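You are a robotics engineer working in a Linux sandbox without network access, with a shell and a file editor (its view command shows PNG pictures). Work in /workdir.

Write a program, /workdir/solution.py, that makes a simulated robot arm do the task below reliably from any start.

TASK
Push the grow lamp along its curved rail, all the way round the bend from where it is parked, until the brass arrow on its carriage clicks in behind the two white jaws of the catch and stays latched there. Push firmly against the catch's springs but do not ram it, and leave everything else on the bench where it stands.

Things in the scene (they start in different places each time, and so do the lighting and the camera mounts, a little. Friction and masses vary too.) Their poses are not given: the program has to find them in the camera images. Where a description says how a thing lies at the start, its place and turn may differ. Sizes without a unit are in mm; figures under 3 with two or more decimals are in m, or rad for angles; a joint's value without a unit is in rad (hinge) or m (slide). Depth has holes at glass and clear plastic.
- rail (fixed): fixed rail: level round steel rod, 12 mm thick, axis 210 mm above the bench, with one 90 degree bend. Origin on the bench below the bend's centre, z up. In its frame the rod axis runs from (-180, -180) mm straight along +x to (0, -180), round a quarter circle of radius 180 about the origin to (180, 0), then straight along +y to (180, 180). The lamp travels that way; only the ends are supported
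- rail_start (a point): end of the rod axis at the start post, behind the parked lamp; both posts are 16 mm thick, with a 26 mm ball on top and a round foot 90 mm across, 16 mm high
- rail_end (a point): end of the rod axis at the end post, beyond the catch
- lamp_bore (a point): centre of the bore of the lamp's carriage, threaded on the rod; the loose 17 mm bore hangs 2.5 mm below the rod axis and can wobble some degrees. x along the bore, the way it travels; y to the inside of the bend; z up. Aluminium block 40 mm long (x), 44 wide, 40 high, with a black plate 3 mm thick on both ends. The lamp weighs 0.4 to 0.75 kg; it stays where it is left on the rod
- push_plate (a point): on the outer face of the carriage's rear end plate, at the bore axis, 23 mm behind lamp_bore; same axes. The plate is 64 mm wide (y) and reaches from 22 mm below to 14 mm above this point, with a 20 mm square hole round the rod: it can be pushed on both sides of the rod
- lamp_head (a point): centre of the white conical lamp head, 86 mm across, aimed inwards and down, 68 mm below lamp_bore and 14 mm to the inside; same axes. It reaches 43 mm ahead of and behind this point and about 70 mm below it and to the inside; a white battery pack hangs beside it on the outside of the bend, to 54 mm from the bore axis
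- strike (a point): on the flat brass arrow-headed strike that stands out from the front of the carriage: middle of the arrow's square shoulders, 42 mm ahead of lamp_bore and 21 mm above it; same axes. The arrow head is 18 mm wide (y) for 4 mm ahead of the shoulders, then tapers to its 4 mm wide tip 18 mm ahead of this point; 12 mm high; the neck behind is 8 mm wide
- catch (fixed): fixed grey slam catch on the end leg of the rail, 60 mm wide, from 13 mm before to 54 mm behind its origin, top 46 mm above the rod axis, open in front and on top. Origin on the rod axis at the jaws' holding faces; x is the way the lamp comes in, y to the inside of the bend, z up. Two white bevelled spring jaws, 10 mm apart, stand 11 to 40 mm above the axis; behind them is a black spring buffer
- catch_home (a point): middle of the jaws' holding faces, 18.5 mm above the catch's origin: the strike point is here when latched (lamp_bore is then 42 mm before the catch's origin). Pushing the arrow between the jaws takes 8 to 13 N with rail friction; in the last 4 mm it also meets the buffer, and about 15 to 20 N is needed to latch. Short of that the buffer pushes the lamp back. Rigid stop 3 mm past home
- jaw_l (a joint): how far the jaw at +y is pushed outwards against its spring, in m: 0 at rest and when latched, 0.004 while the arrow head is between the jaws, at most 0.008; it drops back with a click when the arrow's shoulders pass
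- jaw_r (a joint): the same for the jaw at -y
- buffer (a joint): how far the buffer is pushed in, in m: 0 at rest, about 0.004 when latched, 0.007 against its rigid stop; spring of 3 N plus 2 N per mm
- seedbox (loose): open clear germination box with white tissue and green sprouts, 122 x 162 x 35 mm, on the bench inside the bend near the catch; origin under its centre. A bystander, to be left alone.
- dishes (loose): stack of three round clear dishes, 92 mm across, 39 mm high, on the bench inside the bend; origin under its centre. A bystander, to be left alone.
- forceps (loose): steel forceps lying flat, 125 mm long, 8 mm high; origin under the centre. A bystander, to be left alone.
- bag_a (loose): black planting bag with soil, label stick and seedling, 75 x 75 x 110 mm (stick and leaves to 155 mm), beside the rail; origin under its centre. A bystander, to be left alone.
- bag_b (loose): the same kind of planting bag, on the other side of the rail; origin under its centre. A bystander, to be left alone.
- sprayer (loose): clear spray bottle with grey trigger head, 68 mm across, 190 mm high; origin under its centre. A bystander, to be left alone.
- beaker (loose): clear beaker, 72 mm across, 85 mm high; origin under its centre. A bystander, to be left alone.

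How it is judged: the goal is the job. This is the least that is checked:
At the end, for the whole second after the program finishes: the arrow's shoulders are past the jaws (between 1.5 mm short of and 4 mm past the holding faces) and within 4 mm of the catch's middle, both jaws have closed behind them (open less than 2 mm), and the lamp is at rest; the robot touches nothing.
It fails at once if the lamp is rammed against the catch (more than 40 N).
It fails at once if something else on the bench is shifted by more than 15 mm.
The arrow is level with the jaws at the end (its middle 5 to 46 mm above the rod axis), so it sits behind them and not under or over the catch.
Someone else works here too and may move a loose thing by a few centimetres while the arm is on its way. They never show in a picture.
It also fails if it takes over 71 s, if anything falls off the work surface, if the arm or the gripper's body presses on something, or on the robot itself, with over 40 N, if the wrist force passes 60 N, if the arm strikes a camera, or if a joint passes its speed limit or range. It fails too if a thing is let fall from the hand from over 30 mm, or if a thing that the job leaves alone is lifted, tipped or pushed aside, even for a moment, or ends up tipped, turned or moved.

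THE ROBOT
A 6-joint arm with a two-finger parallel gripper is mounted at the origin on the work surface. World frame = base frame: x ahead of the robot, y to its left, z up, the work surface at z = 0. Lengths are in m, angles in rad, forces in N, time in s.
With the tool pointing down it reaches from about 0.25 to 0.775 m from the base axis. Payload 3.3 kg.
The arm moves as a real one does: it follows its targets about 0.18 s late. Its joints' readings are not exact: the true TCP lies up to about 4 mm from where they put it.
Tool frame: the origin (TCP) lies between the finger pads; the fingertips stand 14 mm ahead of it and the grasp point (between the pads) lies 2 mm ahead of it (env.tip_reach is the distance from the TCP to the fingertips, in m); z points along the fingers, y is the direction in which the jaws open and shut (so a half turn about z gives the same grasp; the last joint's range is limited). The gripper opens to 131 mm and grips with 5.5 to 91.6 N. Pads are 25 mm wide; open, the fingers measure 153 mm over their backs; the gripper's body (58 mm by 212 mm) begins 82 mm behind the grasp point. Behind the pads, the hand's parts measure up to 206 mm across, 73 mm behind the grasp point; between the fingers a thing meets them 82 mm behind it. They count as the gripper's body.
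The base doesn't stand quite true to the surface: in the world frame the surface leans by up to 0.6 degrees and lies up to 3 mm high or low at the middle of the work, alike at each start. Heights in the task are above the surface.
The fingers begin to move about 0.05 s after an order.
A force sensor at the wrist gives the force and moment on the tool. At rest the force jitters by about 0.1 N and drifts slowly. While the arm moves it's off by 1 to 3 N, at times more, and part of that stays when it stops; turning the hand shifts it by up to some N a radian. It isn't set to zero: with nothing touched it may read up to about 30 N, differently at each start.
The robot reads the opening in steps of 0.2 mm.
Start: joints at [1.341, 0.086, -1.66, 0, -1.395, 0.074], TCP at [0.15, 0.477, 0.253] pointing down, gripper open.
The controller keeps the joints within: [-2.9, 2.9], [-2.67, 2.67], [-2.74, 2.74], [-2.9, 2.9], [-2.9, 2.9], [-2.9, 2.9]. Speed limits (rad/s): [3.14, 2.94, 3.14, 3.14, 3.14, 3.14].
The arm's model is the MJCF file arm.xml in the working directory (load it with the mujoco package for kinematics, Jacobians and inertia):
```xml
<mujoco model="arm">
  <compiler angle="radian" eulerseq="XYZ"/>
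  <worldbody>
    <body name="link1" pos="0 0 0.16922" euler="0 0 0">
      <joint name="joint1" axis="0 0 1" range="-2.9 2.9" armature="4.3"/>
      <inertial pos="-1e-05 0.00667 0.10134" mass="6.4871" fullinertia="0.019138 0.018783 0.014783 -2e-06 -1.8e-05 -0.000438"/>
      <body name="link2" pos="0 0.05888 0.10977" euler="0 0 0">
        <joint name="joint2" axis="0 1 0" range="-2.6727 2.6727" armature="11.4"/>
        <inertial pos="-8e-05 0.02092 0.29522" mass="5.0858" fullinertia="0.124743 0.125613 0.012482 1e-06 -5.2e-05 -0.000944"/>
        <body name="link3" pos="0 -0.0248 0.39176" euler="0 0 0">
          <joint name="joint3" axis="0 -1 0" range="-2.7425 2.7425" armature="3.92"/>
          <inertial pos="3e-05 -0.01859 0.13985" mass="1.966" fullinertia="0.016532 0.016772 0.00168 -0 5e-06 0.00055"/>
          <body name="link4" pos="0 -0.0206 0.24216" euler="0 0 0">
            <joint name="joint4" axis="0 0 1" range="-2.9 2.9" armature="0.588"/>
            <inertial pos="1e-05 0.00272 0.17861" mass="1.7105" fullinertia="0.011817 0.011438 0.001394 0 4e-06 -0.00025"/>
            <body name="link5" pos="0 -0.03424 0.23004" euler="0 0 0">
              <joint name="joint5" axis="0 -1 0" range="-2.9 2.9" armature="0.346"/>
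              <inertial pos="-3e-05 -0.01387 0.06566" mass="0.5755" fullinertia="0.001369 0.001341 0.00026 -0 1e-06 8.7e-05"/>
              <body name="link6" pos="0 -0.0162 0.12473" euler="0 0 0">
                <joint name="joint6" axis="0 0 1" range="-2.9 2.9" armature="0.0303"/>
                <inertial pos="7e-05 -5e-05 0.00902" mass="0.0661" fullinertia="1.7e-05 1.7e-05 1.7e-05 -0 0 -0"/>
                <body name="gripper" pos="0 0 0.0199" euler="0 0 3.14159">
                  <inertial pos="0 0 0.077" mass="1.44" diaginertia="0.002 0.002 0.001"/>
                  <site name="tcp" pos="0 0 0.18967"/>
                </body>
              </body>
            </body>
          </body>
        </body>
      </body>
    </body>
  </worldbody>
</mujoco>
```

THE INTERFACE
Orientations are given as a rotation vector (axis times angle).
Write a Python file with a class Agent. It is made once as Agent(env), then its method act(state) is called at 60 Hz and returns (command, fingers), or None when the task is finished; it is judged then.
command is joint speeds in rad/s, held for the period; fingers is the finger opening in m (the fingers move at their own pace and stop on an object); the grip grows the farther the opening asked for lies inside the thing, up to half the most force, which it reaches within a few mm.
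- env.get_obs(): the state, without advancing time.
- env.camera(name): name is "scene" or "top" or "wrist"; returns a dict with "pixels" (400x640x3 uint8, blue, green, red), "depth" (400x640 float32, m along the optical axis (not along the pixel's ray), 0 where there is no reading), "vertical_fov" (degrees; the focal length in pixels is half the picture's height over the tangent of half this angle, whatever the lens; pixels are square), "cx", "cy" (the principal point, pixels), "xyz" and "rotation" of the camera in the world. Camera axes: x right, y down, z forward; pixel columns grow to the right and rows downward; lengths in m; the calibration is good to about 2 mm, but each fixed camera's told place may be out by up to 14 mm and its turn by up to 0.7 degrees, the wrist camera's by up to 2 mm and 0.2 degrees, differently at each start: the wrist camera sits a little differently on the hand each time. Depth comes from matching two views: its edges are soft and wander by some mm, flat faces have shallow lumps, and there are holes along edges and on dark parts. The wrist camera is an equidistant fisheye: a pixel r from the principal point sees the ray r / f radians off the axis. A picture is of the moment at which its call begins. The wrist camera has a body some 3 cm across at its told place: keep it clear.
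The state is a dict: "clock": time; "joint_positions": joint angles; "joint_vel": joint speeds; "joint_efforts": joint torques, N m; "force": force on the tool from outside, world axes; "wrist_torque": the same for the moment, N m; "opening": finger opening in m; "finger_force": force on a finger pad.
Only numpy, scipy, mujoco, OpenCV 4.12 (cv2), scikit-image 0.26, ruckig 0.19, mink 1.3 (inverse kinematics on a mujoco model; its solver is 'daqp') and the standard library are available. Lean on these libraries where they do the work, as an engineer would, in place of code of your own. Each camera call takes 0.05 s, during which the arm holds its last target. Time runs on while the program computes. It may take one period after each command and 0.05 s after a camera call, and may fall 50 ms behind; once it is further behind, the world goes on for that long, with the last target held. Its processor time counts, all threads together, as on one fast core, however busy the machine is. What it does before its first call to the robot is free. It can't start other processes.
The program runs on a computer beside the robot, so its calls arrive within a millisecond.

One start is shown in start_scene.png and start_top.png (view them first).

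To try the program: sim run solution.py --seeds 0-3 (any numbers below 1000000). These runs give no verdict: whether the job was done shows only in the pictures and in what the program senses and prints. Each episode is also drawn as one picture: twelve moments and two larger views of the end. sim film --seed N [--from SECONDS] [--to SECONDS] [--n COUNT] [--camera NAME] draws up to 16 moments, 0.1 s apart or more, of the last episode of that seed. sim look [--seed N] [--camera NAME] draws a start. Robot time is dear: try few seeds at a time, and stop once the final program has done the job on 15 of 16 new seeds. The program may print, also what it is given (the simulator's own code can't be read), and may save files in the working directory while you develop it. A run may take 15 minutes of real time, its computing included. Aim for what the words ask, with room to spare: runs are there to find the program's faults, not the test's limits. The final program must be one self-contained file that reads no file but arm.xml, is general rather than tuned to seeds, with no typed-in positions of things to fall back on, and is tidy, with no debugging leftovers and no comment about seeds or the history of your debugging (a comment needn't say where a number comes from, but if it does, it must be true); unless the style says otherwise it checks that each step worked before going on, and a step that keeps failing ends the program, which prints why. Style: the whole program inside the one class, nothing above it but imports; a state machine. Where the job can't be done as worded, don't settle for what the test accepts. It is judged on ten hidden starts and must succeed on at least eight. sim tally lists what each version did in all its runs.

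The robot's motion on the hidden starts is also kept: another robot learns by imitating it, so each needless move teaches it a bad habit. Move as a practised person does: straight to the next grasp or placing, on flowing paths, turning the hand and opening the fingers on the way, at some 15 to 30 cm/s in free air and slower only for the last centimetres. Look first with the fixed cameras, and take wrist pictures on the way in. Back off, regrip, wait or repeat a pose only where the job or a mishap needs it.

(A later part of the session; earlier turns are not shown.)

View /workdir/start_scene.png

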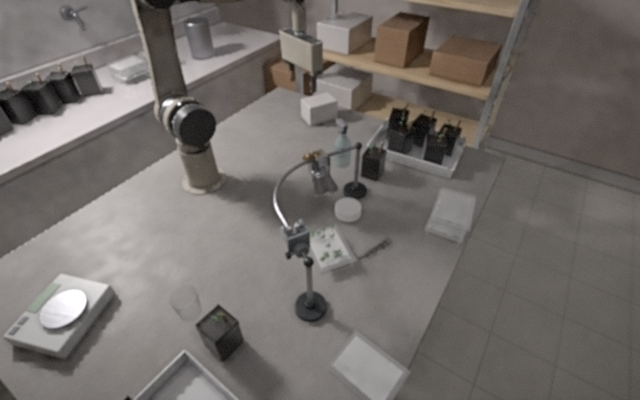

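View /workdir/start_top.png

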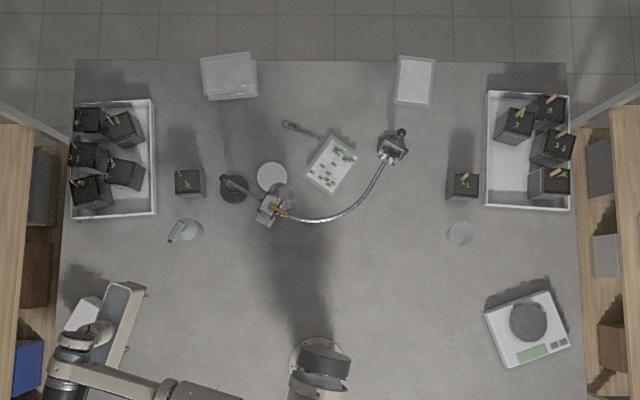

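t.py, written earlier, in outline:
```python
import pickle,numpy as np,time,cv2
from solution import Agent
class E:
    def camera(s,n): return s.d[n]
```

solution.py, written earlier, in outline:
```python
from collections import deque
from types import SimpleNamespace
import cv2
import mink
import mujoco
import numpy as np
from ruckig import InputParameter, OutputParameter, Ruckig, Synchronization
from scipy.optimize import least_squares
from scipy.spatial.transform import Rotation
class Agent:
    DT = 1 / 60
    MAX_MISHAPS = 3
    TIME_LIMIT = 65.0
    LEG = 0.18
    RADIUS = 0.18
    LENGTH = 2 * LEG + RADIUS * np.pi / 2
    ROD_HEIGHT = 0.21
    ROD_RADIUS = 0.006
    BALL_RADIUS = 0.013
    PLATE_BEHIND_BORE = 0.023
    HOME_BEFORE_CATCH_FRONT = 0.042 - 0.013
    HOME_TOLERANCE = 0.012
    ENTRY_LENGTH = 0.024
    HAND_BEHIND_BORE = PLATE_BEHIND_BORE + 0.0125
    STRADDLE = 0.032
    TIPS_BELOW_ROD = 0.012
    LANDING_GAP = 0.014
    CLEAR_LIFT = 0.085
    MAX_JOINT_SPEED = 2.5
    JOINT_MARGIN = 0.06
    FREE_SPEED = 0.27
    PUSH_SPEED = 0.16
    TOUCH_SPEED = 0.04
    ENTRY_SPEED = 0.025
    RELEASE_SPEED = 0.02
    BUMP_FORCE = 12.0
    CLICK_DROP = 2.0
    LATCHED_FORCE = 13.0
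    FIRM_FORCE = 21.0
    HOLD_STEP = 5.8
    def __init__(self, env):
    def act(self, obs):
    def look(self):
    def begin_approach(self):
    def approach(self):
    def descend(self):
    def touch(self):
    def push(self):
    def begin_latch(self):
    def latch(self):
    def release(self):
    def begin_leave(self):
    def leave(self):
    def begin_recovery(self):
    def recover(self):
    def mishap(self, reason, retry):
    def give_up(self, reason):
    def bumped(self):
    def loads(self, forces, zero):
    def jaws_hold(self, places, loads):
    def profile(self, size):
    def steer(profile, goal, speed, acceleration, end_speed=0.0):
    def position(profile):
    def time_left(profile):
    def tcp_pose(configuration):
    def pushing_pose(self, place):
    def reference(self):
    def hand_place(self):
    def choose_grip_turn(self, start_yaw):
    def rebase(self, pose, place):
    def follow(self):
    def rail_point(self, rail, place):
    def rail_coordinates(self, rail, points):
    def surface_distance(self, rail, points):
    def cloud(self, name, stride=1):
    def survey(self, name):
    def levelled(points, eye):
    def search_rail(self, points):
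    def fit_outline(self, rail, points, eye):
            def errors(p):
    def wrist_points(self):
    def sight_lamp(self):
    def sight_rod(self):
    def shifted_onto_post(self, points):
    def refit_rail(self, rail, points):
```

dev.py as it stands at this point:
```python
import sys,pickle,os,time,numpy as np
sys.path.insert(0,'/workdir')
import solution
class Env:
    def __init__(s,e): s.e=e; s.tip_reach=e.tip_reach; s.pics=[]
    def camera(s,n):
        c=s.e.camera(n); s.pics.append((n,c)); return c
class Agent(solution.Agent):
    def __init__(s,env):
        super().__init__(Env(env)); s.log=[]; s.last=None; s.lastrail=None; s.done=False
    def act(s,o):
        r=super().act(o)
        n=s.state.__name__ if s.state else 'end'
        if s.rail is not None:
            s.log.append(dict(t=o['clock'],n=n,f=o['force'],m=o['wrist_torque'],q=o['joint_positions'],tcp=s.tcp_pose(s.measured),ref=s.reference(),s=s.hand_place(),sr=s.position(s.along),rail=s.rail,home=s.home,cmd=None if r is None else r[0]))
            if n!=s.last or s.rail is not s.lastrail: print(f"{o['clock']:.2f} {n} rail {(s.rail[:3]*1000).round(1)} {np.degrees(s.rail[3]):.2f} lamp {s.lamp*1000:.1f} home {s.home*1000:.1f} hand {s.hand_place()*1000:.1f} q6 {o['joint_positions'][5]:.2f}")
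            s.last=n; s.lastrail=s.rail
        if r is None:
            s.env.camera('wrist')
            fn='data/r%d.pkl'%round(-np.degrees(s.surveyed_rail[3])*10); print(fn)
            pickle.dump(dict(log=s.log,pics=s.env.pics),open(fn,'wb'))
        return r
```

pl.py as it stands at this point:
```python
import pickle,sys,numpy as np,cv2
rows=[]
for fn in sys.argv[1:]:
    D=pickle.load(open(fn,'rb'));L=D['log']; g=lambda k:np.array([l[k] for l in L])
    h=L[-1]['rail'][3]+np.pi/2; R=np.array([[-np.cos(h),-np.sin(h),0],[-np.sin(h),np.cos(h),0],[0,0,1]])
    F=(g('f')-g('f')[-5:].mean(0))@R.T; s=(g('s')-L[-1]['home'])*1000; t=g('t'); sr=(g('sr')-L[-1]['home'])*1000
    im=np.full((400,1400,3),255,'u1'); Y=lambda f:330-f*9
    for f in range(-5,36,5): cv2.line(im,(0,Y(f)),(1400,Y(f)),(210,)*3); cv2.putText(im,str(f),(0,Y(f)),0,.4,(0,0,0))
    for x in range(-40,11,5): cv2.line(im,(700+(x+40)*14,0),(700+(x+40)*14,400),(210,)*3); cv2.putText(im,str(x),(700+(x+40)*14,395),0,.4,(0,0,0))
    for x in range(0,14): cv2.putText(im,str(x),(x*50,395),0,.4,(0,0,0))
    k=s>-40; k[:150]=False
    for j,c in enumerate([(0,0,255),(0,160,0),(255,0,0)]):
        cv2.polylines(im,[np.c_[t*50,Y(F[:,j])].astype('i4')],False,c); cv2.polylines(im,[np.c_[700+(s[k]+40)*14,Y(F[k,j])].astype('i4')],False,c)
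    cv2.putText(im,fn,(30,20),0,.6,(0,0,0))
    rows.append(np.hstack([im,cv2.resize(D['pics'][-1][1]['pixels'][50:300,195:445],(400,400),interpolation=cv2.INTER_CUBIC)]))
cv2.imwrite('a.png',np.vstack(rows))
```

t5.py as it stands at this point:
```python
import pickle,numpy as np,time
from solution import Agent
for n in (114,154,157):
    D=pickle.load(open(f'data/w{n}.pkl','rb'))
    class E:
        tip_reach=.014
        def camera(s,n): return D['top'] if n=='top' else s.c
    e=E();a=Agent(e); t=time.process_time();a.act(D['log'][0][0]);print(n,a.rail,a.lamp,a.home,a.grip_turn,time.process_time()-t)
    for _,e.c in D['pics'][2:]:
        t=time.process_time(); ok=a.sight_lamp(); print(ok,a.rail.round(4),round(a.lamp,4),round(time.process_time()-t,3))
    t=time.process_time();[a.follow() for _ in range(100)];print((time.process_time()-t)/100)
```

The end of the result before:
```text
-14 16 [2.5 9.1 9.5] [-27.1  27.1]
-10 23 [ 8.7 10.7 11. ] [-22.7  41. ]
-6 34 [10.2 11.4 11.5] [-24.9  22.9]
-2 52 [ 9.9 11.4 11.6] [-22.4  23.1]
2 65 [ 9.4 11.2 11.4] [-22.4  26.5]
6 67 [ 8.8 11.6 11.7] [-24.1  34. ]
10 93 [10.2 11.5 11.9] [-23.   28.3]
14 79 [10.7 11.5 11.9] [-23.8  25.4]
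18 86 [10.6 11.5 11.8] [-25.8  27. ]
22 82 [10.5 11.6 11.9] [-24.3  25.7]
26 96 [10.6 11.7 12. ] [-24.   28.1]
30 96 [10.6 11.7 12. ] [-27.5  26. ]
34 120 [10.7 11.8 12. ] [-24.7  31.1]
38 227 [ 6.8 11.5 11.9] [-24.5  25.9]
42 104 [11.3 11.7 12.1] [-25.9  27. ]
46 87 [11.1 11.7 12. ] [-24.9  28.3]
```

```bash
cd /workdir; python3 - <<'E'
s=open('dev.py').read()
s=s.replace('''    def act(s,o):
''','''    def jaws_hold(s,places,loads):
        t=np.flatnonzero(loads>2.5); p=places[min(t[-1]+1,len(places)-1)]
        print(f"   parted-home {(p-s.home)*1e3:.1f} click-home {(s.click_place-s.home)*1e3:.1f} deepest-parted {(places.max()-p)*1e3:.1f} step {loads[(places>=p)&(places<p+.0012)].max():.1f} peak {loads.max():.1f}")
        return super().jaws_hold(places,loads)
    def inspect(s):
        s.rest=[]
        for i in range(4):
            s.rest.append(s.env.e.camera('wrist'))
            for _ in range(10): yield np.zeros(6),.032
        if np.cos(s.grip_turn)<0:
            p=s.pushing_pose(s.home); h=s.rail[3]+np.pi/2
            s.steer(s.along,s.home+.11,.2,.8)
            for _ in range(70): yield s.follow(),.032
        s.env.camera('wrist')
        fn='data/r%d.pkl'%round(-np.degrees(s.surveyed_rail[3])*100); print(fn)
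        pickle.dump(dict(log=s.log,pics=s.env.pics,rest=s.rest),open(fn,'wb'))
    def act(s,o):
        if s.done: return next(s.done,None)
''')
s=s[:s.index("        if r is None:\n            s.env")]+'''        if r is None:
            s.done=s.inspect(); return next(s.done)
        return r
'''
s=s.replace("home=s.home,","home=s.home,lamp=s.lamp,")
open('dev.py','w').write(s)
s=open('pl.py').read()
s=s.replace("    cv2.putText(im,fn","""    from solution import Agent
    if 'rest' in D:
        c=[cv2.GaussianBlur(r['pixels'].astype('f4'),(0,0),1.2) for r in D['rest']]; print(fn,'rest diff px',[int((abs(x-c[-1]).max(2)>15).sum()) for x in c[:-1]],end=' ')
        k=np.array([l['n'] in('approach','descend') for l in L]); lamp=[l for l in L if l['n']=='touch'][0]; z=(g('tcp')[k,2]-.014-lamp['rail'][2])*1e3; gap=(lamp['lamp']-g('s')[k])*1e3
        A=Agent.__new__(Agent); side=np.array([A.rail_coordinates(L[-1]['rail'],p[None])[1][0] for p in g('tcp')])*1e3
        print('gap below h=25',gap[z<25].min().round(1),'side',side[k][z<8].round(1)[[0,-1]] if (z<8).any() else None,'side in push',side[~k].min().round(1),side[~k].max().round(1))
    cv2.putText(im,fn""").replace("[50:300,195:445]","[20:270,205:455]")
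open('pl.py','w').write(s)
E
rm data/r*; sim run dev.py --seeds 2-5; python3 pl.py data/r*.pkl
```

View /workdir/a.png

```text
seed 2: ran (13.13 s)
  peaks (forces smoothed over 0.04 s; joint_speed as a share of its limit): {'wrist_N': 19.1, 'joint_speed': 0.41}
  printed:
    0.00 approach rail [590.5 -28.5 210. ] -154.06 lamp 129.3 home 524.9 hand 263.2 q6 0.07
    1.83 approach rail [571.7 -30.2 204.9] -154.08 lamp 125.1 home 524.9 hand 191.0 q6 -0.10
    2.17 approach rail [571.8 -29.8 205.1] -154.08 lamp 124.8 home 524.9 hand 153.4 q6 -0.12
    2.43 descend rail [571.8 -29.8 205.1] -154.08 lamp 124.8 home 524.9 hand 129.6 q6 -0.14
    3.15 touch rail [571.8 -29.8 205.1] -154.08 lamp 124.8 home 524.9 hand 111.1 q6 -0.10
    3.73 push rail [571.8 -29.8 205.1] -154.08 lamp 124.8 home 524.9 hand 122.3 q6 -0.10
    5.50 push rail [573.4 -30.4 206.2] -153.89 lamp 351.9 home 524.9 hand 351.2 q6 -1.24
    6.52 latch rail [573.4 -30.4 206.2] -153.89 lamp 489.9 home 524.9 hand 489.9 q6 -2.18
    7.78 release rail [573.4 -30.4 206.2] -153.89 lamp 489.9 home 524.9 hand 519.1 q6 -2.24
       parted-home -7.5 click-home -7.2 deepest-parted 2.8 step 9.1 peak 18.1
    The lamp is latched.
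    8.60 leave rail [573.4 -30.4 206.2] -153.89 lamp 489.9 home 524.9 hand 511.8 q6 -2.22
    9.75 end rail [573.4 -30.4 206.2] -153.89 lamp 489.9 home 524.9 hand 496.2 q6 -2.20
    data/r15406.pkl
seed 3: ran (12.52 s)
  peaks (forces smoothed over 0.04 s; joint_speed as a share of its limit): {'wrist_N': 19.43, 'joint_speed': 0.42}
  printed:
    0.00 approach rail [566.4  45.  210. ] -131.09 lamp 154.6 home 511.0 hand 164.0 q6 0.07
    1.38 approach rail [553.   44.6 207.4] -131.15 lamp 150.1 home 511.0 hand 141.4 q6 -0.18
    1.72 approach rail [553.5  45.4 207.7] -131.17 lamp 149.8 home 511.0 hand 139.4 q6 -0.27
    2.03 descend rail [553.5  45.4 207.7] -131.17 lamp 149.8 home 511.0 hand 138.1 q6 -0.34
    2.75 touch rail [553.5  45.4 207.7] -131.17 lamp 149.8 home 511.0 hand 135.8 q6 -0.34
    3.33 push rail [553.5  45.4 207.7] -131.17 lamp 149.8 home 511.0 hand 147.1 q6 -0.34
    4.93 push rail [554.4  45.4 208.6] -131.12 lamp 351.0 home 511.0 hand 350.9 q6 -1.60
    5.87 latch rail [554.4  45.4 208.6] -131.12 lamp 475.1 home 511.0 hand 475.1 q6 -2.51
    7.18 release rail [554.4  45.4 208.6] -131.12 lamp 475.1 home 511.0 hand 506.1 q6 -2.56
       parted-home -6.3 click-home -6.0 deepest-parted 3.0 step 9.0 peak 17.9
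    The lamp is latched.
    7.98 leave rail [554.4  45.4 208.6] -131.12 lamp 475.1 home 511.0 hand 499.2 q6 -2.54
    9.13 end rail [554.4  45.4 208.6] -131.12 lamp 475.1 home 511.0 hand 483.3 q6 -2.52
    data/r13109.pkl
seed 4: ran (10.8 s)
  peaks (forces smoothed over 0.04 s; joint_speed as a share of its limit): {'wrist_N': 25.6, 'joint_speed': 0.48}
  printed:
    0.00 approach rail [589.5 111.1 210. ] -154.70 lamp 159.7 home 507.5 hand 293.9 q6 0.07
    1.53 approach rail [594.5 122.1 213.9] -154.69 lamp 177.2 home 507.5 hand 251.6 q6 0.04
    1.85 approach rail [596.4 121.9 214.7] -154.74 lamp 178.9 home 507.5 hand 226.3 q6 0.05
    2.00 descend rail [596.4 121.9 214.7] -154.74 lamp 178.9 home 507.5 hand 206.5 q6 0.05
    2.77 touch rail [596.4 121.9 214.7] -154.74 lamp 178.9 home 507.5 hand 165.2 q6 0.11
    3.35 push rail [596.4 121.9 214.7] -154.74 lamp 178.9 home 507.5 hand 176.0 q6 0.09
    4.77 push rail [595.  120.6 215.4] -154.76 lamp 350.0 home 507.5 hand 348.4 q6 -0.90
    Trying again: the lamp sticks on the rail.
    5.03 begin_recovery rail [595.  120.6 215.4] -154.76 lamp 382.4 home 507.5 hand 382.4 q6 -1.16
    5.05 recover rail [595.  120.6 215.4] -154.76 lamp 382.4 home 507.5 hand 384.5 q6 -1.17
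    6.33 approach rail [595.  120.6 215.4] -154.76 lamp 382.4 home 507.5 hand 370.1 q6 -1.03
    6.35 approach rail [593.2 119.4 215.9] -154.78 lamp 382.4 home 507.5 hand 368.3 q6 -1.03
    6.42 approach rail [591.9 118.4 216.2] -154.81 lamp 382.4 home 507.5 hand 366.6 q6 -1.03
    Trying again: the wrist camera does not show the push plate.
    6.63 begin_approach rail [591.9 118.4 216.2] -154.81 lamp 382.4 home 507.5 hand 366.0 q6 -1.02
    6.65 approach rail [591.9 118.4 216.2] -154.81 lamp 382.4 home 507.5 hand 366.1 q6 -1.02
    6.67 approach rail [591.3 118.  216.4] -154.82 lamp 382.4 home 507.5 hand 365.5 q6 -1.02
    6.73 approach rail [590.8 117.6 216.6] -154.83 lamp 382.4 home 507.5 hand 365.2 q6 -1.02
    Trying again: the wrist camera does not show the push plate.
    6.90 begin_approach rail [590.8 117.6 216.6] -154.83 lamp 382.4 home 507.5 hand 365.8 q6 -1.02
    6.92 approach rail [590.8 117.6 216.6] -154.83 lamp 382.4 home 507.5 hand 365.9 q6 -1.02
    6.93 approach rail [589.9 117.1 216.7] -154.86 lamp 382.4 home 507.5 hand 365.4 q6 -1.02
    7.00 approach rail [589.4 116.8 216.8] -154.92 lamp 382.4 home 507.5 hand 365.7 q6 -1.02
    Giving up: the wrist camera does not show the push plate.
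    7.12 leave rail [589.4 116.8 216.8] -154.92 lamp 382.4 home 507.5 hand 366.5 q6 -1.02
    7.42 end rail [589.4 116.8 216.8] -154.92 lamp 382.4 home 507.5 hand 366.9 q6 -1.01
    data/r15470.pkl
seed 5: ran (14.08 s)
  peaks (forces smoothed over 0.04 s; joint_speed as a share of its limit): {'wrist_N': 25.76, 'joint_speed': 0.39}
  printed:
    0.00 approach rail [666.7 -65.2 210. ] -146.17 lamp 118.9 home 513.5 hand 246.4 q6 0.07
    2.08 approach rail [653.  -61.9 204.4] -146.17 lamp 113.0 home 513.5 hand 166.2 q6 -0.28
    2.40 approach rail [653.2 -61.8 204.6] -146.16 lamp 112.2 home 513.5 hand 137.6 q6 -0.31
    2.70 descend rail [653.2 -61.8 204.6] -146.16 lamp 112.2 home 513.5 hand 113.2 q6 -0.34
    3.42 touch rail [653.2 -61.8 204.6] -146.16 lamp 112.2 home 513.5 hand 98.6 q6 -0.30
    4.00 push rail [653.2 -61.8 204.6] -146.16 lamp 112.2 home 513.5 hand 109.6 q6 -0.31
    5.83 push rail [656.9 -62.5 205.8] -145.46 lamp 351.0 home 513.5 hand 349.0 q6 -1.51
    6.80 latch rail [656.9 -62.5 205.8] -145.46 lamp 479.4 home 513.5 hand 479.4 q6 -2.39
    8.67 release rail [656.9 -62.5 205.8] -145.46 lamp 479.4 home 513.5 hand 509.9 q6 -2.44
       parted-home -8.0 click-home -14.3 deepest-parted 4.5 step 9.1 peak 24.3
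    The lamp is latched.
    9.55 leave rail [656.9 -62.5 205.8] -145.46 lamp 479.4 home 513.5 hand 501.5 q6 -2.42
    10.70 end rail [656.9 -62.5 205.8] -145.46 lamp 479.4 home 513.5 hand 486.4 q6 -2.40
    data/r14617.pkl
seed 2 drawn, picture: /workdir/pics/film_15_2.png
seed 3 drawn, picture: /workdir/pics/film_15_3.png
seed 4 drawn, picture: /workdir/pics/film_15_4.png
seed 5 drawn, picture: /workdir/pics/film_15_5.png
4 run
data/r13109.pkl rest diff px [773, 74, 9] gap below h=25 14.0 side None side in push -2.0 1.4
data/r14617.pkl rest diff px [598, 94, 80] gap below h=25 13.6 side None side in push -4.4 0.9
data/r15406.pkl rest diff px [721, 55, 5] gap below h=25 13.8 side None side in push -2.1 1.8
data/r15470.pkl rest diff px [10502, 1062, 19] gap below h=25 -115.0 side None side in push -2.4 6.2
```

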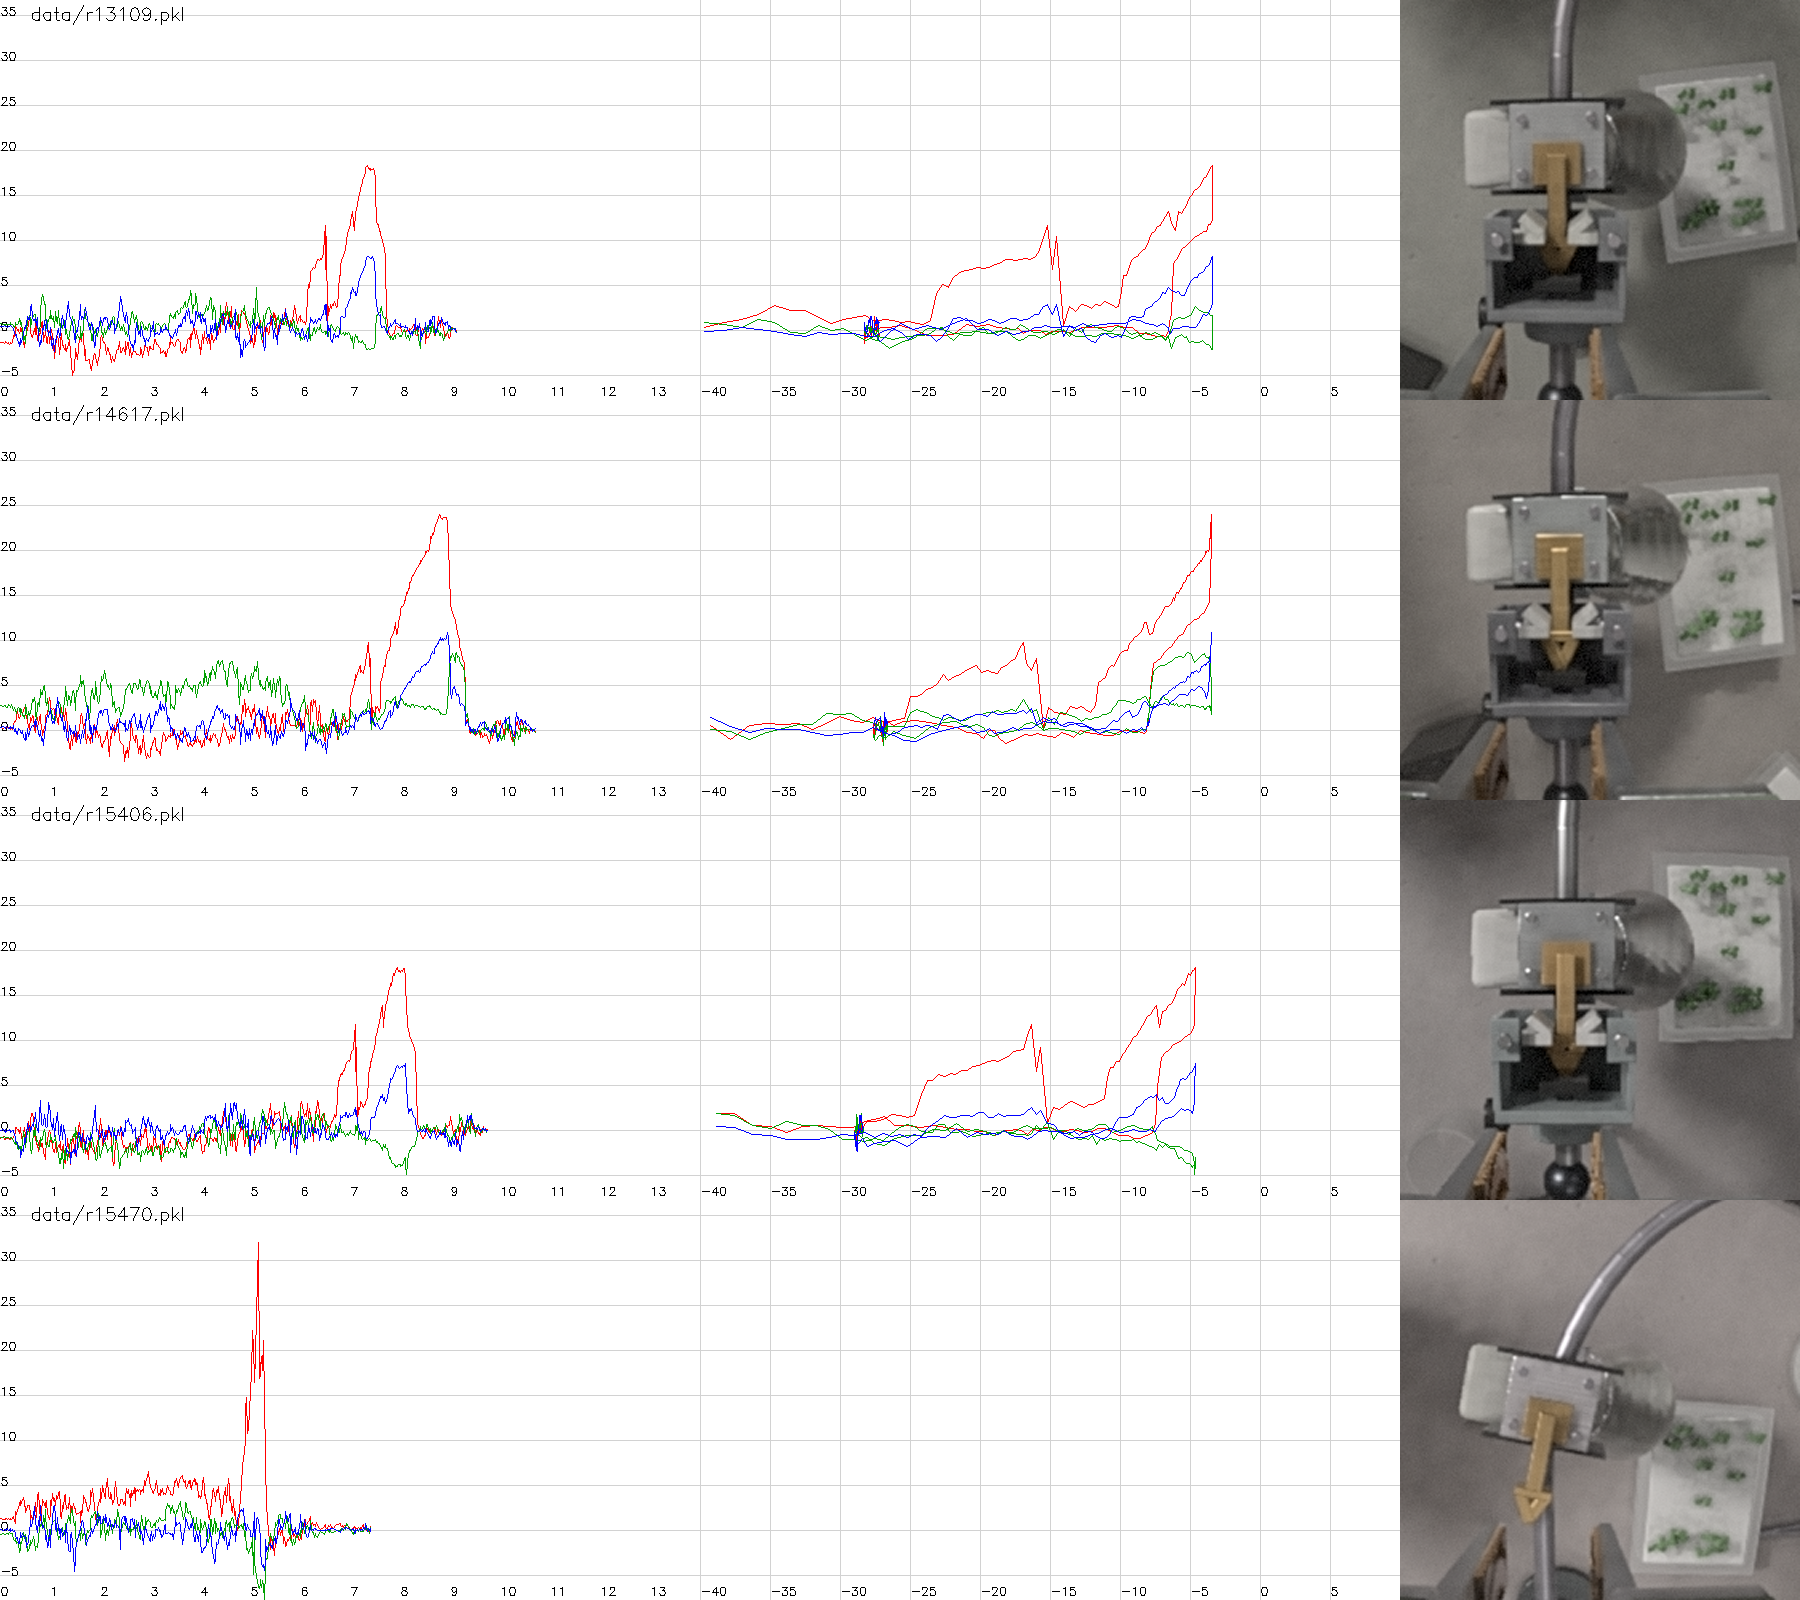

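```bash
cd /workdir; cp data/r15470.pkl data/bad4.pkl; cat > t6.py <<'E'
from t import *
D=pickle.load(open('data/bad4.pkl','rb')); r=D['log'][0]['rail']; rows=[]
for n,c in D['pics'][1:4]:
    e.d={'wrist':c}; P,eye=a.cloud('wrist'); rows.append(np.hstack([plan(a,r,P)[:,:900],np.pad(c['pixels'],((40,40),(0,0),(0,0)))]))
    a.rail=r;a.lamp=.1597; Q=P[np.abs(P[:, 2] - r[2] - 0.007) < 0.02][::4]; print(a.shifted_onto_post(Q)-r)
cv2.imwrite('a.png',np.vstack(rows))
E
python3 t6.py
```

View /workdir/a.png

```text
[-0.01070095  0.00157789  0.          0.        ]
[-0.00941878 -0.00113431  0.          0.        ]
[-0.00128217  0.0027122   0.          0.        ]
```

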